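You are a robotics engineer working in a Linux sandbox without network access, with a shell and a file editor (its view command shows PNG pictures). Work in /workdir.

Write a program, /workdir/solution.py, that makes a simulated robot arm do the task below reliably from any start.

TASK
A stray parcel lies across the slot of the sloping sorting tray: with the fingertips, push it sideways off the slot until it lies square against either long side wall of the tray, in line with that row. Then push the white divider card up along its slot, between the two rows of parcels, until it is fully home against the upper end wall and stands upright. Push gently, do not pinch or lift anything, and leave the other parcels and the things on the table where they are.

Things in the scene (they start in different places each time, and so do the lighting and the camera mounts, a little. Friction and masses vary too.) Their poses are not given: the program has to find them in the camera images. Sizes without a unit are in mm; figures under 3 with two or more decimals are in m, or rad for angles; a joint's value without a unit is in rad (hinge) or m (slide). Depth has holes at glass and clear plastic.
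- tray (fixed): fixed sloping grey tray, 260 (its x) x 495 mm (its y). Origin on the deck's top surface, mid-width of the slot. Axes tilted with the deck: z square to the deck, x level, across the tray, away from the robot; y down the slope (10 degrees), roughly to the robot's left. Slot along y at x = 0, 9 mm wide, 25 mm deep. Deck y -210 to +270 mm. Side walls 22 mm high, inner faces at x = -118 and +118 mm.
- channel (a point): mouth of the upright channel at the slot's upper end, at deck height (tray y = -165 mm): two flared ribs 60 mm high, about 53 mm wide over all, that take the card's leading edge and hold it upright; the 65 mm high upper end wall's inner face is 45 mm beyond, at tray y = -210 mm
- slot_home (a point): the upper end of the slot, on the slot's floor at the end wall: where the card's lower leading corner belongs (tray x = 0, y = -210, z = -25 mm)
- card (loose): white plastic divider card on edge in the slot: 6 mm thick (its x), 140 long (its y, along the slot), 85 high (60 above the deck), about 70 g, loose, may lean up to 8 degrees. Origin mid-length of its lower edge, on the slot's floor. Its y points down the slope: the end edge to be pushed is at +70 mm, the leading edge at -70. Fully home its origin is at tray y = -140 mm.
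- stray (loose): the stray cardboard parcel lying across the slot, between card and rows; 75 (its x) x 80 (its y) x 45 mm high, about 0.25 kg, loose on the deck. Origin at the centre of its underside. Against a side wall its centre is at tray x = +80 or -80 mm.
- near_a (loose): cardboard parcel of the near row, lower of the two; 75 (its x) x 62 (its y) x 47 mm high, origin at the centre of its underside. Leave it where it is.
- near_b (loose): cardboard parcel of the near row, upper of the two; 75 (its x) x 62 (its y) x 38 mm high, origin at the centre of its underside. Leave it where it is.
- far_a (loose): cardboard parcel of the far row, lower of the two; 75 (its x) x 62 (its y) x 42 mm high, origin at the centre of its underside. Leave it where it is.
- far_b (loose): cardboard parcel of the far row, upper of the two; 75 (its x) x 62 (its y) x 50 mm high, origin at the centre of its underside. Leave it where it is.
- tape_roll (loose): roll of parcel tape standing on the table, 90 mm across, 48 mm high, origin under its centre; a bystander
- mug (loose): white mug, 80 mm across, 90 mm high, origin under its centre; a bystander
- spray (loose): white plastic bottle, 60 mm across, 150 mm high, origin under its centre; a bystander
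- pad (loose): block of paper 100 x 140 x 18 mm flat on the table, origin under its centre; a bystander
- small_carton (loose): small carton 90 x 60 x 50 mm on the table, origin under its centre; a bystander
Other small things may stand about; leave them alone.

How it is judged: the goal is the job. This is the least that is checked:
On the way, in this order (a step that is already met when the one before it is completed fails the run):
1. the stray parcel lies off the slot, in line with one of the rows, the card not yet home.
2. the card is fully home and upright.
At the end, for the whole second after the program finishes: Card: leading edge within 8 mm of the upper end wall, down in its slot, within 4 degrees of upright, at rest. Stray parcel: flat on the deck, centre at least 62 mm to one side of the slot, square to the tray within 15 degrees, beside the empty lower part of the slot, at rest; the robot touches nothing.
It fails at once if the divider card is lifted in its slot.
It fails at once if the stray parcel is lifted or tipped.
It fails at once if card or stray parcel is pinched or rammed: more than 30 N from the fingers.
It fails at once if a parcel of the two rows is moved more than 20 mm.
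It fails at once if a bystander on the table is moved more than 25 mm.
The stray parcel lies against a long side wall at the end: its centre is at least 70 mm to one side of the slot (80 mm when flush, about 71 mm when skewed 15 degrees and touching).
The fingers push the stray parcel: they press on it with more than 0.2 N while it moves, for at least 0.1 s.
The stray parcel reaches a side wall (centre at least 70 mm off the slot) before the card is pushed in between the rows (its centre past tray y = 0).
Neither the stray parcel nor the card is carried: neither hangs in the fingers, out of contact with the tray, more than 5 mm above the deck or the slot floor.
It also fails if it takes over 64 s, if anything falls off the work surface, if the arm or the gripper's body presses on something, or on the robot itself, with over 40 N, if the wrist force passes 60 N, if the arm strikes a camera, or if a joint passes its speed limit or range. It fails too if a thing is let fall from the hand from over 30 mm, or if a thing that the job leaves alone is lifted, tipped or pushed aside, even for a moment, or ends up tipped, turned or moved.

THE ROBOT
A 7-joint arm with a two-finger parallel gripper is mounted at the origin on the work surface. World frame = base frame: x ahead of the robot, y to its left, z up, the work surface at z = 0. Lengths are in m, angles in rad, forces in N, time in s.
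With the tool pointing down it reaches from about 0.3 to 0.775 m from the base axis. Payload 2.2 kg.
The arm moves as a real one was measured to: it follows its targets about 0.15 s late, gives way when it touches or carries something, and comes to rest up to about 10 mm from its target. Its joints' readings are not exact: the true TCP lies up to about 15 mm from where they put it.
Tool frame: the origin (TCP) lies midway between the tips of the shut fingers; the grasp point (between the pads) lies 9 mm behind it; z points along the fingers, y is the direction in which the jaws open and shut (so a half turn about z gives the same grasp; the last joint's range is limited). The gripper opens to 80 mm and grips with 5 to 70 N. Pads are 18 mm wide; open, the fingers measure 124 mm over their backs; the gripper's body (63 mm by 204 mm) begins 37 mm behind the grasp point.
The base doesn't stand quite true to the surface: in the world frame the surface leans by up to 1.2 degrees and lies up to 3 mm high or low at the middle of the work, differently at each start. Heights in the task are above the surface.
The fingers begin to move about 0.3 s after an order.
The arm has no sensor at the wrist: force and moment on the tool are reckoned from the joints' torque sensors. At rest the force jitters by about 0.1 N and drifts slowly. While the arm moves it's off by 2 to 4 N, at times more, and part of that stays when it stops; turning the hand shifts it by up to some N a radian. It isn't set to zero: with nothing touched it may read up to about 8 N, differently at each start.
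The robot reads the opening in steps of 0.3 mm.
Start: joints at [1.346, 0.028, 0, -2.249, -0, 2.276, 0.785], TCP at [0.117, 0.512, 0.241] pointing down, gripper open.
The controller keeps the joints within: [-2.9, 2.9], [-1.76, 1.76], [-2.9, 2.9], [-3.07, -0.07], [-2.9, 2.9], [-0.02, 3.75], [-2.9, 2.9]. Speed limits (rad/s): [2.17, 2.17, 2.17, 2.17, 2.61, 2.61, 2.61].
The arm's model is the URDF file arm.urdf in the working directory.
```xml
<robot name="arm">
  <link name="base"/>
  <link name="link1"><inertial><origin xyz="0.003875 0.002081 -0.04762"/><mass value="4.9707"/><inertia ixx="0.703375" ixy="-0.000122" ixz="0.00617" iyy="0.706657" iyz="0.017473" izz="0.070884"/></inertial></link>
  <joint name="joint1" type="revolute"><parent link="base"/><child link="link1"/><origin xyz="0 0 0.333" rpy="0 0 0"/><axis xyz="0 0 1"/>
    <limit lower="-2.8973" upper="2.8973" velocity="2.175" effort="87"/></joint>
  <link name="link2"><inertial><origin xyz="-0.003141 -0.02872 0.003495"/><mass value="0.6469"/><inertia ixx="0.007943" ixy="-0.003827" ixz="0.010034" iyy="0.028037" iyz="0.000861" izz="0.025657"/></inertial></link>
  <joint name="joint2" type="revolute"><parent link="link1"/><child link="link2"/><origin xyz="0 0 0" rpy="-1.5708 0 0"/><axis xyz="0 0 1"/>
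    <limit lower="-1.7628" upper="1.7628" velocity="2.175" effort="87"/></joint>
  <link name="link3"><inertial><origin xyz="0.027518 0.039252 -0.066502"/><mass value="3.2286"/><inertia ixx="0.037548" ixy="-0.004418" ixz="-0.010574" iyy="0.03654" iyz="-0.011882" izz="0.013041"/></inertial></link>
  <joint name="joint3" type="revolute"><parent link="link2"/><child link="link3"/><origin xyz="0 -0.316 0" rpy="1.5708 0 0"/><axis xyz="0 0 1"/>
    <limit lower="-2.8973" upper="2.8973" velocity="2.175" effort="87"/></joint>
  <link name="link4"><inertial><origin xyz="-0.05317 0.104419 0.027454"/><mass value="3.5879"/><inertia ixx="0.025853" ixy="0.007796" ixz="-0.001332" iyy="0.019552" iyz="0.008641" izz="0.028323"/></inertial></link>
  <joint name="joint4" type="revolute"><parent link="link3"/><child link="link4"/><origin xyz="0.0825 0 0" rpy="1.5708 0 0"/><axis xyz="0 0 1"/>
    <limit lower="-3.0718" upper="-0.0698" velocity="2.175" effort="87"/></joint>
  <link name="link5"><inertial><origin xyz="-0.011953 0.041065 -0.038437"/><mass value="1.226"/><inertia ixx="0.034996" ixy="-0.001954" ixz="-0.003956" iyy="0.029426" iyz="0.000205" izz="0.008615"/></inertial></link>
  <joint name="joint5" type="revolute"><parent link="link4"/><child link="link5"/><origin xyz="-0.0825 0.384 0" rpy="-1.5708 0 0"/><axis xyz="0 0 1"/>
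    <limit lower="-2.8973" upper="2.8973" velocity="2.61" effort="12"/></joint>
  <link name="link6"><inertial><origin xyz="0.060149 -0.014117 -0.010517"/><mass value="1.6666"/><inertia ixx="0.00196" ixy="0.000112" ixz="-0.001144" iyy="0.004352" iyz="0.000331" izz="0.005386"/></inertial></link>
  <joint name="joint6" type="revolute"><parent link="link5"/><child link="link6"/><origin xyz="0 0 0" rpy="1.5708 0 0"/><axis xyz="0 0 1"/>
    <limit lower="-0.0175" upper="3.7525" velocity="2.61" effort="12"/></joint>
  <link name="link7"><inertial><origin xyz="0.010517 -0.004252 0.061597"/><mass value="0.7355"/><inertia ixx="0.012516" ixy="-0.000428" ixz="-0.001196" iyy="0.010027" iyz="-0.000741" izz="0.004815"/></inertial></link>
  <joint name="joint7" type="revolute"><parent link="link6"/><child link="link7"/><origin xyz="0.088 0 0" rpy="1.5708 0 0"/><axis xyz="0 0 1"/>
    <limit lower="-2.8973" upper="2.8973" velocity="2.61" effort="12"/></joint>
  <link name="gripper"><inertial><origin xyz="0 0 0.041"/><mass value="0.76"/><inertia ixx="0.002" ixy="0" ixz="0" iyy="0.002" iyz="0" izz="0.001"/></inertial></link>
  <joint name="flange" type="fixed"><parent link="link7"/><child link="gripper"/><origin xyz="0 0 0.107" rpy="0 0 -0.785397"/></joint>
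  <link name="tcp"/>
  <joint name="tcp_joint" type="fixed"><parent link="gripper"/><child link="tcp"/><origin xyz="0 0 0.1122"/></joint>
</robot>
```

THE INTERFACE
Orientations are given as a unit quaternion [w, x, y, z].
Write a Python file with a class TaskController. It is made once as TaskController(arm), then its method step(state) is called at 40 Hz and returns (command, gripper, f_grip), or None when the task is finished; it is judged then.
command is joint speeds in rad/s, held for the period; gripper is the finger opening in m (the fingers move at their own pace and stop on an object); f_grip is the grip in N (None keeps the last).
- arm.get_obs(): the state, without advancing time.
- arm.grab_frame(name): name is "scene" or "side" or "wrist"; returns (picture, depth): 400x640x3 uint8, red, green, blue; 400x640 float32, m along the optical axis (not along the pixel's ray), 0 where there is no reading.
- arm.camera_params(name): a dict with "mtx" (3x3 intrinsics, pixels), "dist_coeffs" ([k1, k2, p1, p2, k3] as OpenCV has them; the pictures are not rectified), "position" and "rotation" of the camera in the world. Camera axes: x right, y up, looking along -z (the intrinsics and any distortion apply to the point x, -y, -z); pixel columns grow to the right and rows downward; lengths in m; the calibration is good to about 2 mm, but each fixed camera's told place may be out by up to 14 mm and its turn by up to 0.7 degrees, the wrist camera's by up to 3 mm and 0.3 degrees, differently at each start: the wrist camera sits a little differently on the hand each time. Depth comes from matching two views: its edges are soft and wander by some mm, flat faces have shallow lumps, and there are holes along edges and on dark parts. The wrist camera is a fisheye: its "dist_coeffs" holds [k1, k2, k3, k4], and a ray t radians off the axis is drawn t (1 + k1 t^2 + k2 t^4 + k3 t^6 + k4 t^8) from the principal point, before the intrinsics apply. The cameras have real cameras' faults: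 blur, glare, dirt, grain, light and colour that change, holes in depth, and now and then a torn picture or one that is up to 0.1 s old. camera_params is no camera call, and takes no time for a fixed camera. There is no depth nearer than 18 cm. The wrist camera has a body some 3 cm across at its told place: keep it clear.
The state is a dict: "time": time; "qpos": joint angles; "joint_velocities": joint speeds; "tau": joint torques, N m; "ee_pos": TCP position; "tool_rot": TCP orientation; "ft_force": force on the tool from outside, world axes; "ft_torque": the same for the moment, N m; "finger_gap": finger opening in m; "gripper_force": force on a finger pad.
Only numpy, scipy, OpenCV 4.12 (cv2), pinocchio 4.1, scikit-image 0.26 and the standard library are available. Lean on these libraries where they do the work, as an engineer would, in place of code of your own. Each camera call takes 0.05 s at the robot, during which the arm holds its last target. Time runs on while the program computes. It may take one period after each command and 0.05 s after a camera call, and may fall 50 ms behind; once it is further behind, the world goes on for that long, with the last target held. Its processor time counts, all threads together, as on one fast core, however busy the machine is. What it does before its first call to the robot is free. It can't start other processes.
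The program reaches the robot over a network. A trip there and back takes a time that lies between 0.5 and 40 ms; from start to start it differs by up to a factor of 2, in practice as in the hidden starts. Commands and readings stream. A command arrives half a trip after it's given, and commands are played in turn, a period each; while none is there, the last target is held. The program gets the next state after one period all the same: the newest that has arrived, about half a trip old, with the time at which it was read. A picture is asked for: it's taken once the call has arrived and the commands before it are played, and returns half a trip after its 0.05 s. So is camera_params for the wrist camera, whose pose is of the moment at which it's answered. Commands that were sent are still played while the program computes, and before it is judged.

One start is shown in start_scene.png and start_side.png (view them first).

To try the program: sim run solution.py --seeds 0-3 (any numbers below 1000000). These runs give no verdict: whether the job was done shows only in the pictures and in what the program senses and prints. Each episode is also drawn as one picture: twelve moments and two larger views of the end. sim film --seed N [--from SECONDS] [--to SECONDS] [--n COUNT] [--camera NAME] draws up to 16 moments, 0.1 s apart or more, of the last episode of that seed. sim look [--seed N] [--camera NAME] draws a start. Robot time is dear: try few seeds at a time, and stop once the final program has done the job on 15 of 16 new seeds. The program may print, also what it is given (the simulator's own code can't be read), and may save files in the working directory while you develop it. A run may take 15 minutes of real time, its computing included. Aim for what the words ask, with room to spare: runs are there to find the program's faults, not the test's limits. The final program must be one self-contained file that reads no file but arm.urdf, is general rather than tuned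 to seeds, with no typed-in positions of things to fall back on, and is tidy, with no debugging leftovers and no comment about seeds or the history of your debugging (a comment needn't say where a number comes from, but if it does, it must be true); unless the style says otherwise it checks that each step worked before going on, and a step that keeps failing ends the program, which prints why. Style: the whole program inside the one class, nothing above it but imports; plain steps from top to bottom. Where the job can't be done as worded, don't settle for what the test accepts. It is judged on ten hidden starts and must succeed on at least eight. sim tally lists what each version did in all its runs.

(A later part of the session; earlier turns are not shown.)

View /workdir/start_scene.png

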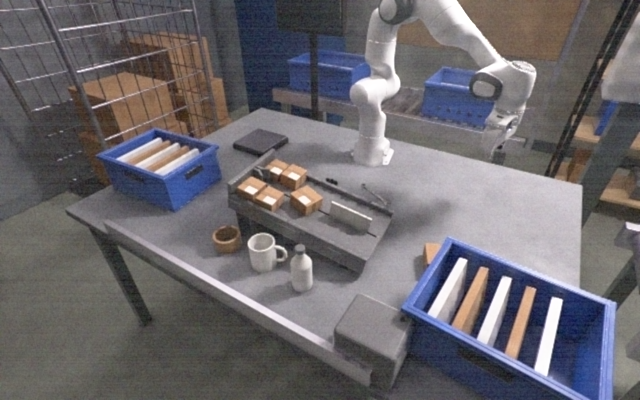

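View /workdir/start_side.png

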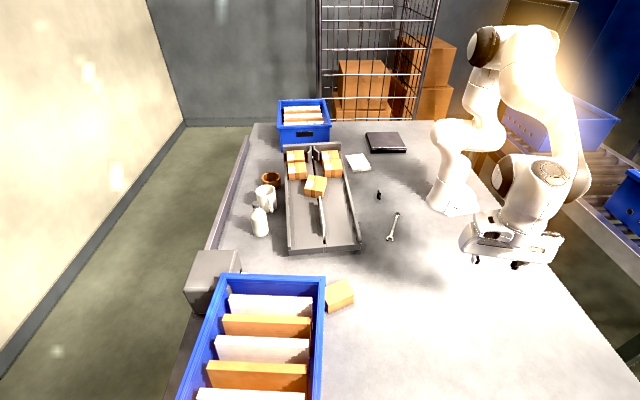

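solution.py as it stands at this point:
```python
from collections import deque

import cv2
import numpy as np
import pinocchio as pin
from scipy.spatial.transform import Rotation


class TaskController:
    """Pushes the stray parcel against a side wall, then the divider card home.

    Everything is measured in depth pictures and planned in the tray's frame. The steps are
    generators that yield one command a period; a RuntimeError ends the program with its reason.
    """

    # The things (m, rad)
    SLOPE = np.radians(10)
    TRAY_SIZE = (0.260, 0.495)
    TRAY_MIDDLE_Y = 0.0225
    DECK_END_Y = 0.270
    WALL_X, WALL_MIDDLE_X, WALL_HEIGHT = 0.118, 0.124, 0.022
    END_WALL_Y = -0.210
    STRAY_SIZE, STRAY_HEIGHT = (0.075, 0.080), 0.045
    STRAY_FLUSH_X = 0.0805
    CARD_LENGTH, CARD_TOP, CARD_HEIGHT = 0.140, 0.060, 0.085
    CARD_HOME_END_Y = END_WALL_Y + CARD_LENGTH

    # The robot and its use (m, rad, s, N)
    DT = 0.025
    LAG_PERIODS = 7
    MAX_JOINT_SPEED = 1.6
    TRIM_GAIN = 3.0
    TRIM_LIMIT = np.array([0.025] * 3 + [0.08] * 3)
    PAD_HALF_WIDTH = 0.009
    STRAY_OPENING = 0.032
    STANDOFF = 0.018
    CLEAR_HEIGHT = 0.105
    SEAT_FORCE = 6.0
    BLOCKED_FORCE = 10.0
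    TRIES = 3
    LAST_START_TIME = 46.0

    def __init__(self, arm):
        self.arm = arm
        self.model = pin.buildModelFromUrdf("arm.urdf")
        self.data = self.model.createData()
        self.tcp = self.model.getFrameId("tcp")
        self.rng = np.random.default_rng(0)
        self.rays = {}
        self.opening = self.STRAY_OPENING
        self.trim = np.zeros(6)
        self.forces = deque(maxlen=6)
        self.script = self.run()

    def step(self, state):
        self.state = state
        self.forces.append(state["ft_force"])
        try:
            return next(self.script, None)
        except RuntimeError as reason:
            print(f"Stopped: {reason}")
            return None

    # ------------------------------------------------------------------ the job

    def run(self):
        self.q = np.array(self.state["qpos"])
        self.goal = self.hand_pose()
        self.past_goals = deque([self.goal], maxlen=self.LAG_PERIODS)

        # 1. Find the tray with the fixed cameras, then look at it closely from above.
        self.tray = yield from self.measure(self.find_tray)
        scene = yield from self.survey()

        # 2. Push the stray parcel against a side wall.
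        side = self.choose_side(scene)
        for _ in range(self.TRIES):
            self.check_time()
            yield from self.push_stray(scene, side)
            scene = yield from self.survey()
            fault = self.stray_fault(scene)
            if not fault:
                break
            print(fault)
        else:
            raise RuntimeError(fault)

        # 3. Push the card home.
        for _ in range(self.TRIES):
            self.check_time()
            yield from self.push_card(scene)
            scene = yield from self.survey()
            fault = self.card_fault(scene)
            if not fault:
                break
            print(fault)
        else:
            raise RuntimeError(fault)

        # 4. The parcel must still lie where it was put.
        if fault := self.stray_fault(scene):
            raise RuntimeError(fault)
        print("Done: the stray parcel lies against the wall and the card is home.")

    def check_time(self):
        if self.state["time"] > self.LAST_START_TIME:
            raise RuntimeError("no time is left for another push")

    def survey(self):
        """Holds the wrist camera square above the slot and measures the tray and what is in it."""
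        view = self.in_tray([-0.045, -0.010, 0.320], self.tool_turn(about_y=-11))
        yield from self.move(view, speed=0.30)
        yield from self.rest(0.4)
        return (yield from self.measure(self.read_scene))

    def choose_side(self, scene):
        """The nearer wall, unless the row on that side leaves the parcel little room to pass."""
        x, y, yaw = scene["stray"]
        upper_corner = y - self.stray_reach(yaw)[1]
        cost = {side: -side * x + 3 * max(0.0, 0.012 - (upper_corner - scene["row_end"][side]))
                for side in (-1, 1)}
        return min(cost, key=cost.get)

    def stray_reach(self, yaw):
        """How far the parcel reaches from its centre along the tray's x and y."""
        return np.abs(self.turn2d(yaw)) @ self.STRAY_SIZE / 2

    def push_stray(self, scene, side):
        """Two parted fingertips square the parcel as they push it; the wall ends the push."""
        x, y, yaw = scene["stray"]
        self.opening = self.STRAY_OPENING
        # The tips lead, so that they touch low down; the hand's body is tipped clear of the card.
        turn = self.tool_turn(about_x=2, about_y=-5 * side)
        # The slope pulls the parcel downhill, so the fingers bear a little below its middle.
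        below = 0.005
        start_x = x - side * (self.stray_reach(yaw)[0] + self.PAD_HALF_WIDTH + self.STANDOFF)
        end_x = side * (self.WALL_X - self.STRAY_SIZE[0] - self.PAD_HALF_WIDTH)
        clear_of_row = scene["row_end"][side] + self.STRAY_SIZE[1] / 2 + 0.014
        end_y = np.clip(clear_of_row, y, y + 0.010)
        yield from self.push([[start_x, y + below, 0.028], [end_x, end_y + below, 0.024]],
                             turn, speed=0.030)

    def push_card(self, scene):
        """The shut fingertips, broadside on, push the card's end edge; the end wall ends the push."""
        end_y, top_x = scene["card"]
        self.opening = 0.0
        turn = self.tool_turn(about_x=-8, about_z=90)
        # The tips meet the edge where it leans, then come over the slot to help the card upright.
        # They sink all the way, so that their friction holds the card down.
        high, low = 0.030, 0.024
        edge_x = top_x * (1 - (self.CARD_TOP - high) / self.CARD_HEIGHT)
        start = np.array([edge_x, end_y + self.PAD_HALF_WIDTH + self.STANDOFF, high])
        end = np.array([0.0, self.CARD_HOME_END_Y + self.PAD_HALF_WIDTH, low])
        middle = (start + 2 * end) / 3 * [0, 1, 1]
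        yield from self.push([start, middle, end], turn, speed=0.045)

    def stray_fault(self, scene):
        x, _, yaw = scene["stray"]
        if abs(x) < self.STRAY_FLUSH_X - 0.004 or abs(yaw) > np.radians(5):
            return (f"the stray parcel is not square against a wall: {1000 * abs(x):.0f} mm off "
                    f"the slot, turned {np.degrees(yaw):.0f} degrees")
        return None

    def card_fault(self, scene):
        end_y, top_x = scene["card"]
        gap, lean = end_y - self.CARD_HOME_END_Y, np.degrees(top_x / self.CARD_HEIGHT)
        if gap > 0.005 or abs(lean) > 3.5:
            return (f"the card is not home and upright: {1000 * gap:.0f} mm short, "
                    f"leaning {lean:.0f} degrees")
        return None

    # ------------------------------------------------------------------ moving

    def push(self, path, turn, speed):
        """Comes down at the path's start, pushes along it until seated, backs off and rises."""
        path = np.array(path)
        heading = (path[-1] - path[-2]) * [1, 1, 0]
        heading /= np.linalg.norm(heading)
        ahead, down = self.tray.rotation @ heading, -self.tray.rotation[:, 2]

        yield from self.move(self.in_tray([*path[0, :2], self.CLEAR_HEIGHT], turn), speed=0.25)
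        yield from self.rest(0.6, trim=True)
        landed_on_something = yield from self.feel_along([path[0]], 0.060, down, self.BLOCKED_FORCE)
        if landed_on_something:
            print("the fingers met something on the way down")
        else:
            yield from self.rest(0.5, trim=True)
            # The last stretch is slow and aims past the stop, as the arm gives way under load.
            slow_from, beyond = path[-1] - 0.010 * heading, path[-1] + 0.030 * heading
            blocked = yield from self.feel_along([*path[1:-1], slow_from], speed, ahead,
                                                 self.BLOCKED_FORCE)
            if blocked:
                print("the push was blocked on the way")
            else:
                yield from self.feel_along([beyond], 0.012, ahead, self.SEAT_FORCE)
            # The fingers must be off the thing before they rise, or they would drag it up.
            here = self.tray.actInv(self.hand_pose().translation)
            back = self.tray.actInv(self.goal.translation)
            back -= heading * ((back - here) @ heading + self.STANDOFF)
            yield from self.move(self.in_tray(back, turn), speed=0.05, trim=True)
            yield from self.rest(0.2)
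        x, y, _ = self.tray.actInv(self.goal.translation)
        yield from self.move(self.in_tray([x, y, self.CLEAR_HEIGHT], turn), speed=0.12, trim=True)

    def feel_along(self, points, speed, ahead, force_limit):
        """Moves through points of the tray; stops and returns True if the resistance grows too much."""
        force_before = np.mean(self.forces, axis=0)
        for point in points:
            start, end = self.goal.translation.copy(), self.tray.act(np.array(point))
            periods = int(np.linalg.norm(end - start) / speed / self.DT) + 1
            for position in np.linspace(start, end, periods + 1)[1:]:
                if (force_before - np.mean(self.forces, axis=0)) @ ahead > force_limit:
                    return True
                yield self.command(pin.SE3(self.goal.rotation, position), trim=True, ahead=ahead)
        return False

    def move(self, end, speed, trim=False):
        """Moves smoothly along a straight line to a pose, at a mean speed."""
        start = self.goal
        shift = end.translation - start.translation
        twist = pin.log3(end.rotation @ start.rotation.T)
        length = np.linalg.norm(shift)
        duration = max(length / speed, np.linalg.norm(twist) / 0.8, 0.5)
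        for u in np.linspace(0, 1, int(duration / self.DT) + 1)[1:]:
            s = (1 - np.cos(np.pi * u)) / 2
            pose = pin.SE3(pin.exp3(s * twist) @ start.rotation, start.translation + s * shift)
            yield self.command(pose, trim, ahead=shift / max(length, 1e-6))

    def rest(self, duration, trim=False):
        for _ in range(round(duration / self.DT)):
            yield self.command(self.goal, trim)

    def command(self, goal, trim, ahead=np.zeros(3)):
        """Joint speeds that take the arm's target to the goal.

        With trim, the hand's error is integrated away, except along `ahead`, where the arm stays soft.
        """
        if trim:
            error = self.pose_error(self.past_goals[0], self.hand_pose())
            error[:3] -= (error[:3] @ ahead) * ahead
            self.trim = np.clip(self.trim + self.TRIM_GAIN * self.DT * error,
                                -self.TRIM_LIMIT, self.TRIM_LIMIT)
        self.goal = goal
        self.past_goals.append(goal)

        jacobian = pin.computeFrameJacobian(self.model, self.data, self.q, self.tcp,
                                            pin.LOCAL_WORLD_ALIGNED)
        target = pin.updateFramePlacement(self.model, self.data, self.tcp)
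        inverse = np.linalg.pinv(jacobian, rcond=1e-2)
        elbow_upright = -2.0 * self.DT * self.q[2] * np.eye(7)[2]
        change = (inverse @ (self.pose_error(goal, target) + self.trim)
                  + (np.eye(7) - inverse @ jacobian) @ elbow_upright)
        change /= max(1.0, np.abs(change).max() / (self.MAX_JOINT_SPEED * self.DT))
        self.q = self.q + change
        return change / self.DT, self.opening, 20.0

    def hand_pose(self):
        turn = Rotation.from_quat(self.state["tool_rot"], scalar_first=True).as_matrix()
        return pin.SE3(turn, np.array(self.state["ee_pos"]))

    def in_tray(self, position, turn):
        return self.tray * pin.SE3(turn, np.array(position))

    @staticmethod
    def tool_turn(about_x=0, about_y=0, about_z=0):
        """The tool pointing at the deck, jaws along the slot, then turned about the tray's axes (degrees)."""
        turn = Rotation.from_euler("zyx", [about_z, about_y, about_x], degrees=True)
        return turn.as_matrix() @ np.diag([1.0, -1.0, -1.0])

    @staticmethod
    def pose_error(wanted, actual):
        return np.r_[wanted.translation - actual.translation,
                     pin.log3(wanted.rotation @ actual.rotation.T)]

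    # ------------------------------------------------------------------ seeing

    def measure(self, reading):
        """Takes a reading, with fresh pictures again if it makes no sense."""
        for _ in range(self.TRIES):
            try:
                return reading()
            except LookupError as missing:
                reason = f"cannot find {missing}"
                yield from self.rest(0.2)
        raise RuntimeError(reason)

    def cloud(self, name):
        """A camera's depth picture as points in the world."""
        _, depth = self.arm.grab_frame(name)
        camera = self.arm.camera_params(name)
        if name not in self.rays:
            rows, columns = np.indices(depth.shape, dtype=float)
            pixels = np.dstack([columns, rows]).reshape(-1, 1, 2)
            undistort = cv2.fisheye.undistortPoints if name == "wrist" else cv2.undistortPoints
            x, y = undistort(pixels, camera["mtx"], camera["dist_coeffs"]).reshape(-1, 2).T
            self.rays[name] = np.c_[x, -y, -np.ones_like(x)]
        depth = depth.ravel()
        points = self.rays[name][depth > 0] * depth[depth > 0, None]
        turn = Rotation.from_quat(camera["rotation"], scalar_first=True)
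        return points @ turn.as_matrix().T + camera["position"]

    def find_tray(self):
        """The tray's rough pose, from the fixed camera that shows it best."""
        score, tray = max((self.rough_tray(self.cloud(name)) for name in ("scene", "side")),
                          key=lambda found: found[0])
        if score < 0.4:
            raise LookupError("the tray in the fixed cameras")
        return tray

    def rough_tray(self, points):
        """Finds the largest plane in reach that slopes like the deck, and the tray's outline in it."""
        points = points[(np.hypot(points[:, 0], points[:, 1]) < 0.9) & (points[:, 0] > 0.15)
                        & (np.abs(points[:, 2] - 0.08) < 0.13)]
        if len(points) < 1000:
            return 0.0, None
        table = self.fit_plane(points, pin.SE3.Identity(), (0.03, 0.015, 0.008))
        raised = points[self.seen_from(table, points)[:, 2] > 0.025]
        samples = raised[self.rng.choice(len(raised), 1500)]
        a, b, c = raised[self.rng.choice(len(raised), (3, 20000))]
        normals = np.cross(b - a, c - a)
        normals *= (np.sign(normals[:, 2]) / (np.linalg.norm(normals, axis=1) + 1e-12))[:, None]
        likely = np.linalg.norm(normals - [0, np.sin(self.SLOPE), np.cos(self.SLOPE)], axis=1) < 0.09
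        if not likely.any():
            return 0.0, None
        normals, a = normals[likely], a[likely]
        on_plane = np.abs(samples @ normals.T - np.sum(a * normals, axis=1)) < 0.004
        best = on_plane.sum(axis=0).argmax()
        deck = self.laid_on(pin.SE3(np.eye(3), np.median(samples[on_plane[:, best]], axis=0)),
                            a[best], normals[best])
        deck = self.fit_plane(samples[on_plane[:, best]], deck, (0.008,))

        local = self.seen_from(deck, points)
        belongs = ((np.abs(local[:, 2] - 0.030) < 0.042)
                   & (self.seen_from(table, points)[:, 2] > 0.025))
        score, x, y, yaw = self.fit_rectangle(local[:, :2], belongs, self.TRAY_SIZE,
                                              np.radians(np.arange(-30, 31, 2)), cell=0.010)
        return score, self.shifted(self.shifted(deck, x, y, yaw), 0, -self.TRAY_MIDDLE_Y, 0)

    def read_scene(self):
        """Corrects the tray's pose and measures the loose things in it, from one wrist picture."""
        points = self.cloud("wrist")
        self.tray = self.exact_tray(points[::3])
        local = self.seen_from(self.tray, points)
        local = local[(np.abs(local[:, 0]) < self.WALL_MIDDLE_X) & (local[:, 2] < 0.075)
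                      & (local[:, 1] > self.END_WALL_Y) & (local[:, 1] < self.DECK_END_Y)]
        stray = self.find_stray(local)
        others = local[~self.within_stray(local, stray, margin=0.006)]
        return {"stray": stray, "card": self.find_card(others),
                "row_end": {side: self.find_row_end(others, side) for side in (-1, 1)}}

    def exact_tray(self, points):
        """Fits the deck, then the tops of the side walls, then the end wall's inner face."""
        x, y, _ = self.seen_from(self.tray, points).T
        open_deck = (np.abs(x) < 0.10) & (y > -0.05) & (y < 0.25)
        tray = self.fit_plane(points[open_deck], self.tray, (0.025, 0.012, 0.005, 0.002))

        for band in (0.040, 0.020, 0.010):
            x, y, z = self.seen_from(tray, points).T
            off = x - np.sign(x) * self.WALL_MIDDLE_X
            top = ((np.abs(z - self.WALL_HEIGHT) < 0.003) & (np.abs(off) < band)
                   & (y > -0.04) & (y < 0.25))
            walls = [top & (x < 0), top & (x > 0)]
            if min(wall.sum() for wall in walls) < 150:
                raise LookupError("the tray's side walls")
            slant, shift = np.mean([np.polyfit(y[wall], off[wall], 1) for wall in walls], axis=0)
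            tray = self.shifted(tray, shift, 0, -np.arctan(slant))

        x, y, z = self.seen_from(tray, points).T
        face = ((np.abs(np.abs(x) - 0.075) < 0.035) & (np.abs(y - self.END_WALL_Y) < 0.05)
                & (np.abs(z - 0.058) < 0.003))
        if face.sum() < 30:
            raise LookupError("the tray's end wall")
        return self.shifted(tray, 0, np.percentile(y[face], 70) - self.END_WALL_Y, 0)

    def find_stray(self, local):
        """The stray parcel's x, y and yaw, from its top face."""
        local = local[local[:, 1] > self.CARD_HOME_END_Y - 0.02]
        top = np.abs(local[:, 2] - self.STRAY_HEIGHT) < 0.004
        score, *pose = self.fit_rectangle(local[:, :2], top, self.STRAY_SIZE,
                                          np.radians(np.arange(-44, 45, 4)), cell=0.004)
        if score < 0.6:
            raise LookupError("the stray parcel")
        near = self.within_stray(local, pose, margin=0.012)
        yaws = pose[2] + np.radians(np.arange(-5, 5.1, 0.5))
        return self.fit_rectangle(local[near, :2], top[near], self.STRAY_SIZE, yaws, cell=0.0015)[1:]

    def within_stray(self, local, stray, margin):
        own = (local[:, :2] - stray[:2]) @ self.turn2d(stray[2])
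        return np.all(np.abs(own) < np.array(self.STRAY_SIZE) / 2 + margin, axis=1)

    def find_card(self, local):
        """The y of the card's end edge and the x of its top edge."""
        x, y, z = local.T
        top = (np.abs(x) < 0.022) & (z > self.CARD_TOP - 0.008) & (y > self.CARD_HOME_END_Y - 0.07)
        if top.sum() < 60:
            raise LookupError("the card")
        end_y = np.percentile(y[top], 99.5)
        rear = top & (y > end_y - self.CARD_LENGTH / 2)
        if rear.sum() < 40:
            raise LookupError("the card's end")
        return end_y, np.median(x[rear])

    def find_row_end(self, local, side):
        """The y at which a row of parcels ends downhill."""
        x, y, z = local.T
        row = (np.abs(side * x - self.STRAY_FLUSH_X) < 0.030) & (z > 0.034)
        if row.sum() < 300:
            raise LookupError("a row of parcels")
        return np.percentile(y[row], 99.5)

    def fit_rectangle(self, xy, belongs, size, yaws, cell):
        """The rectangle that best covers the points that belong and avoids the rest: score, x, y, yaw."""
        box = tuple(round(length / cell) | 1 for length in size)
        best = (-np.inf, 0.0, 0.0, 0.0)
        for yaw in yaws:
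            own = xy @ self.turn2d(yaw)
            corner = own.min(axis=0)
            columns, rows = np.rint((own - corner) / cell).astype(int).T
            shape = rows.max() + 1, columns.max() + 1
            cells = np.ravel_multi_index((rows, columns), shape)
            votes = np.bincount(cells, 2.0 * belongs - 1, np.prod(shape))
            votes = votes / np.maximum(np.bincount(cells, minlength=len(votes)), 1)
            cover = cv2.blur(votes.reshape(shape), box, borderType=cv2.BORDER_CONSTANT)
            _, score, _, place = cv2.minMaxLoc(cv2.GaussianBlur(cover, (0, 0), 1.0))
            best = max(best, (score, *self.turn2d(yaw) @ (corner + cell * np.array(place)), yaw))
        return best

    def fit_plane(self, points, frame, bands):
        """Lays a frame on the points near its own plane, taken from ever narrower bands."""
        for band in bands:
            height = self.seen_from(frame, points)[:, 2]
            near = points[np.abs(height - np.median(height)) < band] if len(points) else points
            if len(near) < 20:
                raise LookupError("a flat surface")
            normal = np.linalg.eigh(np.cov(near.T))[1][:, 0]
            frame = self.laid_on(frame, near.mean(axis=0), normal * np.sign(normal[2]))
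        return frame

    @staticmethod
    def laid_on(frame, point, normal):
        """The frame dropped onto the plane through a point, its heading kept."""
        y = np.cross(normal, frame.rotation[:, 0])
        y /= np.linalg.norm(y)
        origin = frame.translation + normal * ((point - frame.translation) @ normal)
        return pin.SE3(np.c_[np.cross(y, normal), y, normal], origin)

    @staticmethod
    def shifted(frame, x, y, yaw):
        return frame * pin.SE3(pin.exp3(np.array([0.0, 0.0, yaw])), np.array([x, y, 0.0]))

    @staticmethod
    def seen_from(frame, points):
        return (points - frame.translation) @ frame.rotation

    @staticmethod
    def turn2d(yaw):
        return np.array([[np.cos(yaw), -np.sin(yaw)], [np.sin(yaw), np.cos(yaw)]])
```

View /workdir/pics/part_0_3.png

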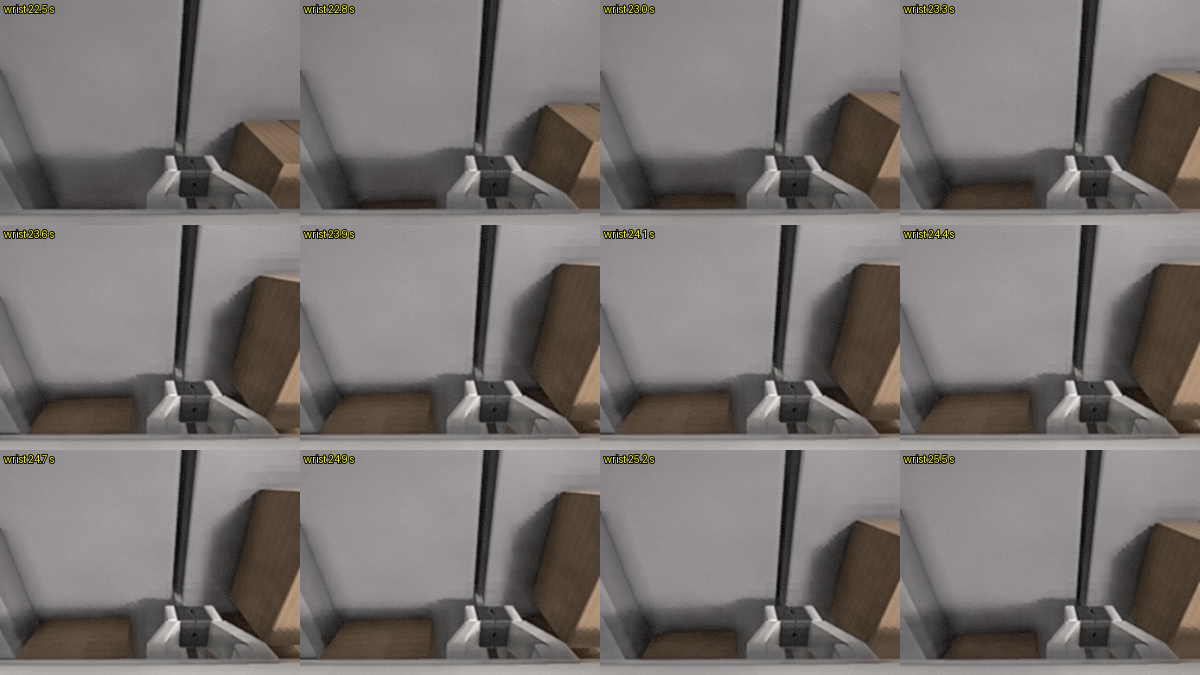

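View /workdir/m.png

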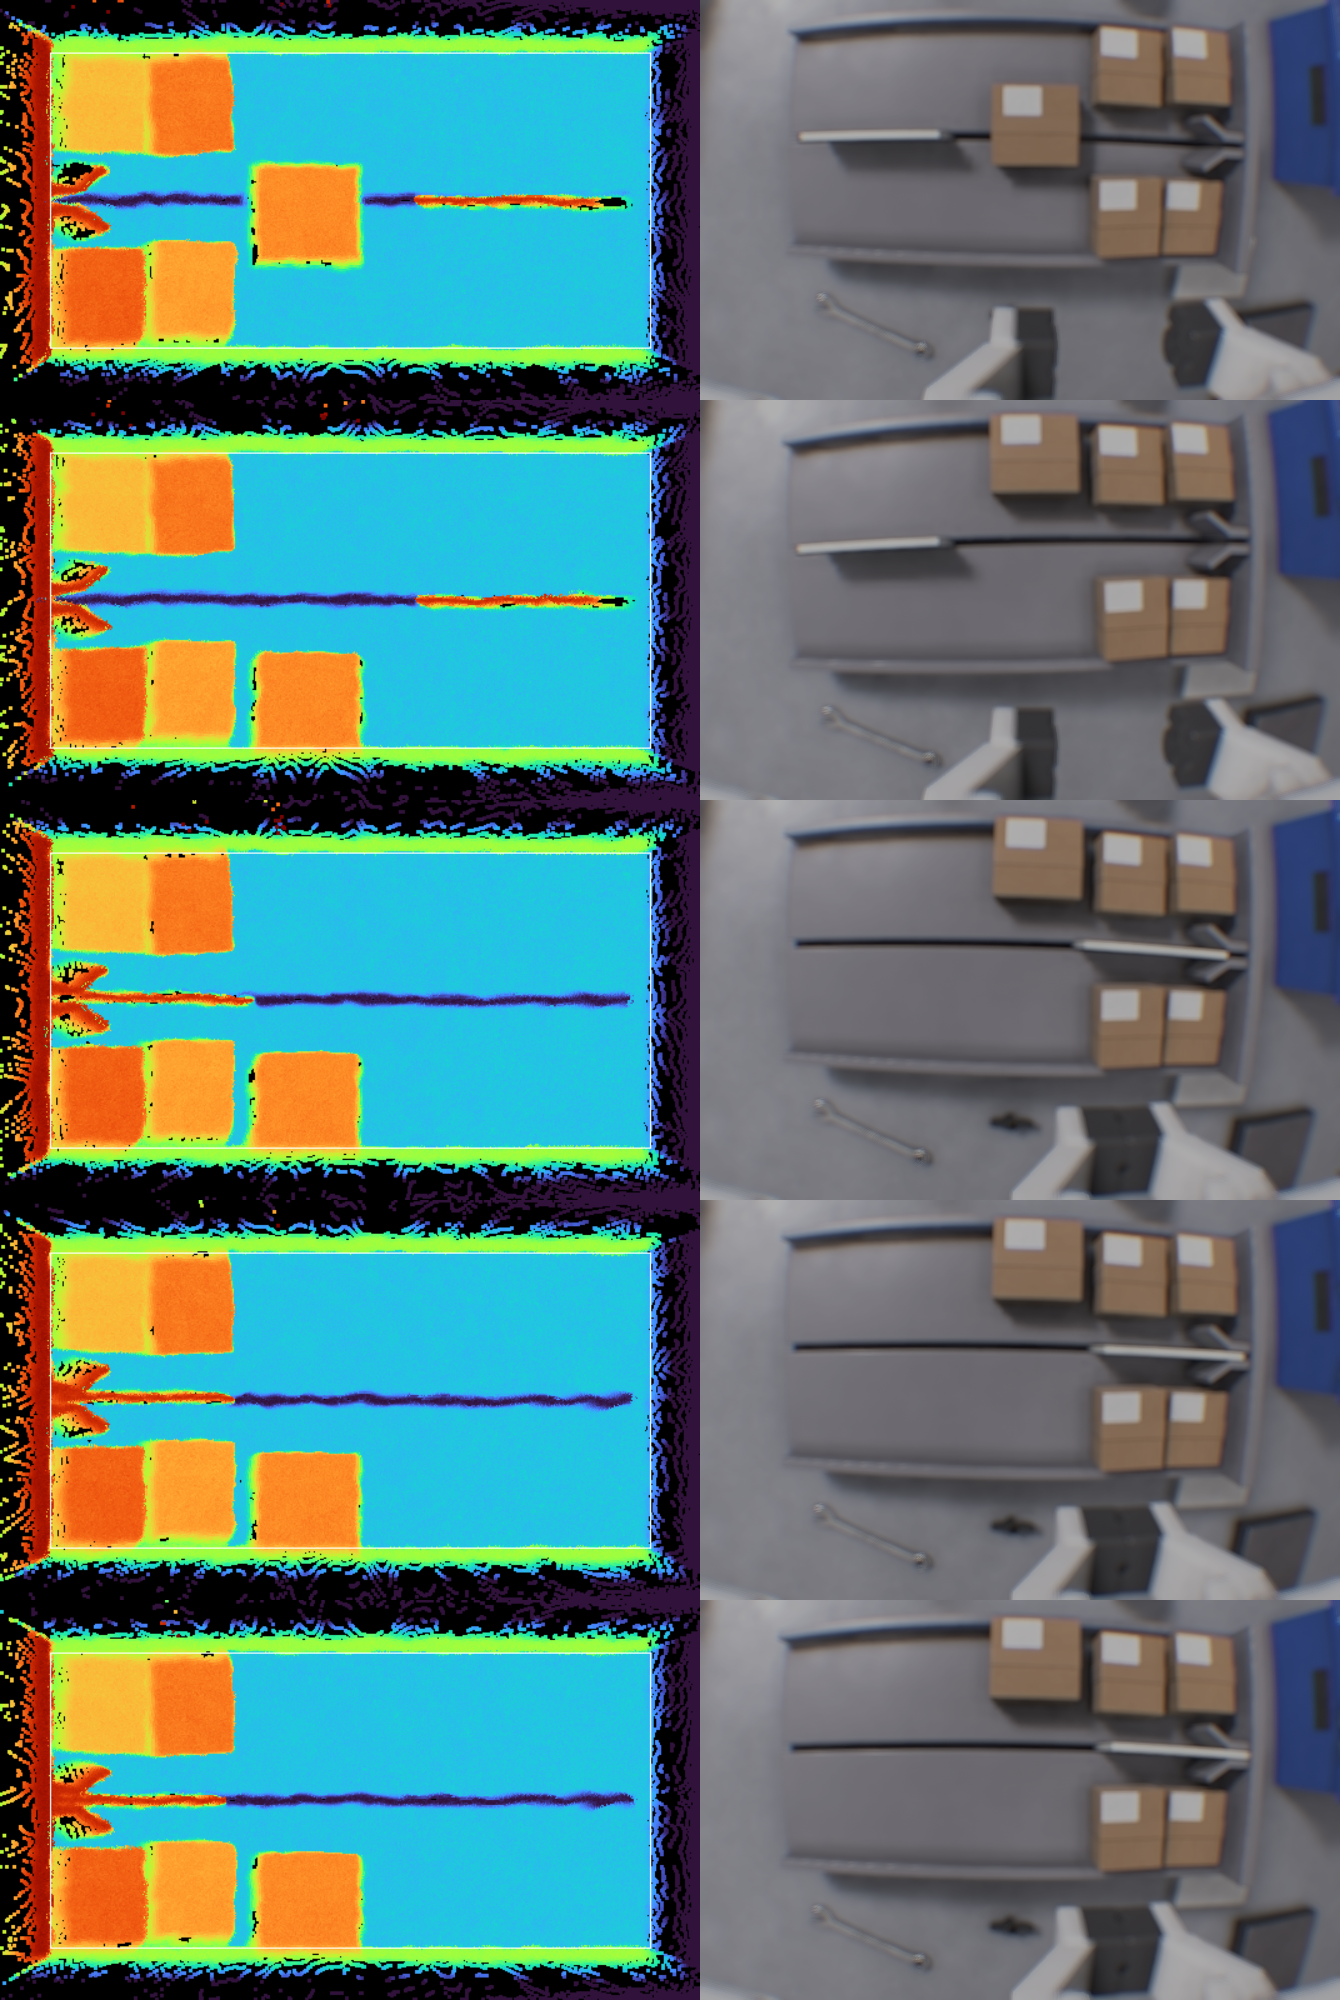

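```bash
cd /workdir; python3 - <<'E'
s=open('solution.py').read()
a=s.index('    def push_stray');b=s.index('    def stray_fault')
s=s[:a]+'''    def push_stray(self, scene, side):
        """Two parted fingertips square the parcel as they push it; the wall ends the push."""
        x, y, yaw = scene["stray"]
        self.opening = self.STRAY_OPENING
        # The tips lead, so that they touch low down; the hand's body is tipped clear of the card.
        turn = self.tool_turn(about_x=2, about_y=-5 * side)
        heading = np.array([side, 0.0, 0.0])
        # The slope pulls the parcel downhill, so the fingers bear a little below its middle.
        below = 0.005
        clear_of_row = scene["row_end"][side] + self.STRAY_SIZE[1] / 2 + 0.014
        end_y = np.clip(clear_of_row, y, y + 0.010)
        start = [x - side * (self.stray_reach(yaw)[0] + self.TIP_REACH + 0.018), y + below, 0.030]
        end = np.array([side * (self.WALL_X - self.STRAY_SIZE[0] - self.TIP_REACH),
                        end_y + below, 0.027])

        if (yield from self.come_down(start, turn)):
            if not (yield from self.feel_along([end - 0.010 * heading], 0.030, heading)):
                yield from self.feel_along([end + self.OVERREACH * heading], self.CREEP, heading)
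            yield from self.back_off(heading)
        yield from self.rise()

    def push_card(self, scene):
        """The shut fingertips, broadside on, push the card's end edge; the end wall ends the push."""
        end_y, top_x = scene["card"]
        self.opening = 0.0
        turn = self.tool_turn(about_x=-14, about_z=90)
        heading = np.array([0.0, -1.0, 0.0])
        # The tips meet the edge where it leans, then come over the slot to help the card upright.
        # They sink on the way, so that their friction holds the card down.
        high, low = 0.032, 0.027
        edge_x = top_x * (1 - (self.CARD_TOP - high) / self.CARD_HEIGHT)
        start = [edge_x, end_y + self.TIP_REACH + 0.030, high]
        end = np.array([0.0, self.CARD_HOME_END_Y + self.TIP_REACH, low])
        at_channel = [0.0, min(end[1] + 0.040, start[1]), low + 0.001]

        if (yield from self.come_down(start, turn)):
            stopped = yield from self.feel_along([at_channel], 0.050, heading)
            # The leading edge can catch in the channel's throat; rocking the card frees it.
            for sway in (0.005, 0.007, 0.009, None):
                if not stopped:
                    yield from self.feel_along([end + self.OVERREACH * heading], self.CREEP, heading)
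                if sway is None or self.tip()[1] - end[1] < 0.013:
                    break
                stopped = not (yield from self.rock(sway, heading))
            yield from self.back_off(heading)
        yield from self.rise()

'''+s[b:]
a=s.index('    def push(self');b=s.index('    def move(')
s=s[:a]+'''    def come_down(self, point, turn):
        """Lowers the fingertips to a point of the tray; returns False if something is in the way."""
        yield from self.move(self.in_tray([*point[:2], self.CLEAR_HEIGHT], turn), speed=0.25)
        yield from self.rest(0.6, trim=True)
        self.free_force = np.mean(self.forces, axis=0)
        if (yield from self.feel_along([point], 0.060, np.array([0.0, 0.0, -1.0]))):
            print("the fingers met something on the way down")
            return False
        yield from self.rest(0.5, trim=True)
        self.free_force = np.mean(self.forces, axis=0)
        return True

    def feel_along(self, points, speed, heading):
        """Moves through points of the tray; stops and returns True if something holds the hand up."""
        ahead = self.tray.rotation @ heading
        progress = deque(maxlen=6)
        for point in points:
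            start, end = self.goal.translation.copy(), self.tray.act(np.array(point))
            periods = int(np.linalg.norm(end - start) / speed / self.DT) + 1
            for position in np.linspace(start, end, periods + 1)[1:]:
                progress.append(self.tip() @ heading)
                stalled = len(progress) == 6 and np.ptp(progress) < 0.4 * speed * 5 * self.DT
                resistance = (self.free_force - np.mean(self.forces, axis=0)) @ ahead
                if resistance > (self.SEAT_FORCE if stalled else self.MAX_FORCE):
                    return True
                yield self.command(pin.SE3(self.goal.rotation, position), trim=True, ahead=ahead)
        return False

    def rock(self, sway, heading):
        """Sways once to either side while pressing lightly; returns True if the hand gets on."""
        yield from self.ease_to(heading, lead=0.006)
        ahead, middle, caught_at = self.tray.rotation @ heading, self.goal, self.tip() @ heading
        for phase in np.linspace(0, 2 * np.pi, 64):
            if self.tip() @ heading > caught_at + 0.003:
                return True
            position = middle.translation + sway * np.sin(phase) * self.tray.rotation[:, 0]
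            yield self.command(pin.SE3(middle.rotation, position), trim=True, ahead=ahead)
        return False

    def ease_to(self, heading, lead):
        """Draws the arm's target back until it leads the hand by so much."""
        ahead = self.tray.rotation @ heading
        excess = (self.goal.translation + self.trim[:3] - self.state["ee_pos"]) @ ahead - lead
        eased = self.goal.translation - max(excess, 0.0) * ahead
        yield from self.move(pin.SE3(self.goal.rotation, eased), speed=0.05)

    def back_off(self, heading):
        """Takes the load off before drawing back and up, so that the fingers drag nothing with them."""
        yield from self.ease_to(heading, lead=-0.002)
        away = self.tray.rotation @ ([0, 0, 0.010] - 0.016 * heading)
        yield from self.move(pin.SE3(self.goal.rotation, self.goal.translation + away), speed=0.04)

    def rise(self):
        x, y, _ = self.tray.actInv(self.goal.translation)
        above = self.tray.act(np.array([x, y, self.CLEAR_HEIGHT]))
        yield from self.move(pin.SE3(self.goal.rotation, above), speed=0.10, trim=True)

'''+s[b:]
s=s.replace('''    def in_tray(''','''    def tip(self):
        """Where the fingertips are in the tray."""
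        return self.tray.actInv(np.array(self.state["ee_pos"]))

    def in_tray(''')
s=s.replace('''    PAD_HALF_WIDTH = 0.009
''','''    TIP_REACH = 0.011
''').replace('''    STANDOFF = 0.018
''','''    OVERREACH = 0.030
    CREEP = 0.015
''').replace("SEAT_FORCE = 6.0","SEAT_FORCE = 4.5").replace("BLOCKED_FORCE","MAX_FORCE").replace("np.linalg.norm(twist) / 0.8, 0.5)","np.linalg.norm(twist) / 0.8, 0.3)")
open('solution.py','w').write(s)
h=open('hook.py').read()
h=h[:h.index('    def feel_along')]+'''    def feel_along(s,p,v,a):
        s.n+=1; s.phase='feel%d'%s.n; i=len(s.log)
        r=yield from super().feel_along(p,v,a)
        s.phase='after%d'%s.n
        if r or v<.02: print('  feel t%.1f'%s.state['time'],v,r,'goal',s.log[-1][2]*1e3,'at',s.log[-1][3]*1e3)
        return r
    def rock(s,w,h):
        s.phase='rock'; t=s.state['time']
        r=yield from super().rock(w,h)
        print('  rock',w,r,'%.1fs'%(s.state['time']-t),s.tip()*1e3); return r
'''
open('hook.py','w').write(h)
E
cat solution.py hook.py > dev.py; sim run dev.py --seeds 3-6
```

```text
seed 3: ran (34.0 s, 0.67 s of it while the program computed)
  peaks (forces smoothed over 0.04 s; joint_speed as a share of its limit): {'wrist_N': 5.67, 'joint_speed': 0.58}
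  printed:
    t2.9 tray [511.5 -41.6 107.1] yaw 2.2 d [12.5  3.1 -6.6] [ 0.2 -0.5 -0.3] stray [11.1 -4.2 -1. ] card [220.3   0.4] rows [-63.9 -63.2]
      feel t9.7 0.015 True goal [34.   0.8 27. ] at [31.7  0.4 26.3]
    t12.3 tray [510.  -40.9 105.6] yaw 2.5 d [-1.6  1.  -1.3] [-0.1  0.3  0.4] stray [80.8 -3.7  0.5] card [222.    0.1] rows [-64.3 -63.2]
      feel t23.8 0.015 True goal [ -0.  -39.6  27.7] at [  0.5 -29.8  27.7]
      rock 0.005 False 1.9s [  0.1 -29.5  27.4]
      rock 0.007 True 1.1s [  3.1 -32.7  30.9]
      feel t28.7 0.015 True goal [  0.2 -65.5  27.3] at [  1.8 -55.   25.8]
    t32.5 tray [510.5 -40.9 106.4] yaw 2.5 d [ 0.5 -0.1  0.8] [ 0.  -0.1  0. ] stray [80.8 -3.7  0.5] card [-70.6   0.2] rows [-64.  -63.5]
    Done: the stray parcel lies against the wall and the card is home.
    data/r1318548.pkl
seed 4: ran (32.32 s, 0.62 s of it while the program computed)
  peaks (forces smoothed over 0.04 s; joint_speed as a share of its limit): {'wrist_N': 7.0, 'joint_speed': 0.55}
  printed:
    t2.9 tray [564.8  -4.9 109.4] yaw -4.7 d [ 5.  11.8 21. ] [-1.5 -1.2 -0.7] stray [-0.6  7.7 -3. ] card [218.8  -0.5] rows [-63.7 -64. ]
      feel t11.5 0.015 True goal [-53.8  12.7  27. ] at [-38.   13.4  27.4]
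    t14.0 tray [564.6  -5.8 109.6] yaw -4.8 d [-0.2 -1.   0.1] [-0.1  0.  -0.2] stray [-81.1   5.2  -1. ] card [218.3   0.1] rows [-63.4 -64.3]
      feel t27.0 0.015 True goal [  0.  -62.8  27.4] at [  0.1 -54.9  27.2]
    t30.8 tray [565.1  -5.  110. ] yaw -4.7 d [0.4 0.8 0.5] [ 0.1 -0.1  0.1] stray [-80.9   6.2  -0.5] card [-71.3   0.1] rows [-63.7 -64. ]
    Done: the stray parcel lies against the wall and the card is home.
    data/r1341426.pkl
seed 5: ran (32.02 s, 0.72 s of it while the program computed)
  peaks (forces smoothed over 0.04 s; joint_speed as a share of its limit): {'wrist_N': 6.05, 'joint_speed': 0.51}
  printed:
    t2.8 tray [560.5  25.3 108.4] yaw -4.6 d [12.2 -1.2  7. ] [-1.4 -1.3  1.3] stray [-20.5   7.2  -9. ] card [217.3   0.1] rows [-63.  -67.4]
      feel t11.0 0.015 True goal [-55.3  12.2  27. ] at [-41.   12.4  26.9]
    t13.5 tray [559.3  25.  107.8] yaw -4.7 d [-1.1 -0.3 -0.6] [-0.1  0.1 -0.1] stray [-80.4   1.    0. ] card [218.7   0.4] rows [-62.7 -66.1]
      feel t26.7 0.015 True goal [  0.  -65.   27.3] at [  0.1 -54.8  27.2]
    t30.5 tray [560.   25.7 108.3] yaw -4.6 d [0.6 0.7 0.7] [ 0.  -0.   0.1] stray [-81.6   0.9  -3. ] card [-70.9  -1.9] rows [-63.3 -66.3]
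    Done: the stray parcel lies against the wall and the card is home.
    data/r1326903.pkl
seed 6: ran (36.17 s, 0.61 s of it while the program computed)
  peaks (forces smoothed over 0.04 s; joint_speed as a share of its limit): {'wrist_N': 5.83, 'joint_speed': 0.5}
  printed:
    t2.8 tray [541.9 -27.  115.8] yaw -2.5 d [  7.7 -12.1   3.3] [-0.7 -0.  -0.5] stray [ 9.6 -5.6 13.5] card [225.2   0. ] rows [-63.9 -67.4]
      feel t10.0 0.015 True goal [35.1 -0.6 27. ] at [31.5 -0.7 27. ]
    t12.5 tray [540.9 -27.1 114.6] yaw -2.2 d [-1.1  0.  -1.1] [-0.1  0.2  0.3] stray [ 80.1 -15.3  -0.5] card [224.2   0.7] rows [-63.7 -68.1]
      feel t24.2 0.015 True goal [ -0.  -41.1  27.7] at [  0.4 -30.8  27.7]
      rock 0.005 False 1.9s [ -0.6 -30.4  26.9]
      rock 0.007 False 1.9s [ -2.4 -30.5  26. ]
      rock 0.009 True 0.9s [  4.8 -33.9  31.4]
      feel t30.9 0.015 True goal [  2.6 -67.1  27.3] at [  5.6 -56.5  25.5]
    t34.7 tray [541.5 -27.3 115.4] yaw -2.3 d [ 0.6 -0.3  0.7] [ 0.  -0.1 -0. ] stray [ 80. -15.   0.] card [-72.2  -1.2] rows [-63.1 -67.8]
    Done: the stray parcel lies against the wall and the card is home.
    data/r1331832.pkl
seed 3 drawn, picture: /workdir/pics/film_7_3.png
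seed 4 drawn, picture: /workdir/pics/film_7_4.png
seed 5 drawn, picture: /workdir/pics/film_7_5.png
seed 6 drawn, picture: /workdir/pics/film_7_6.png
4 run
```

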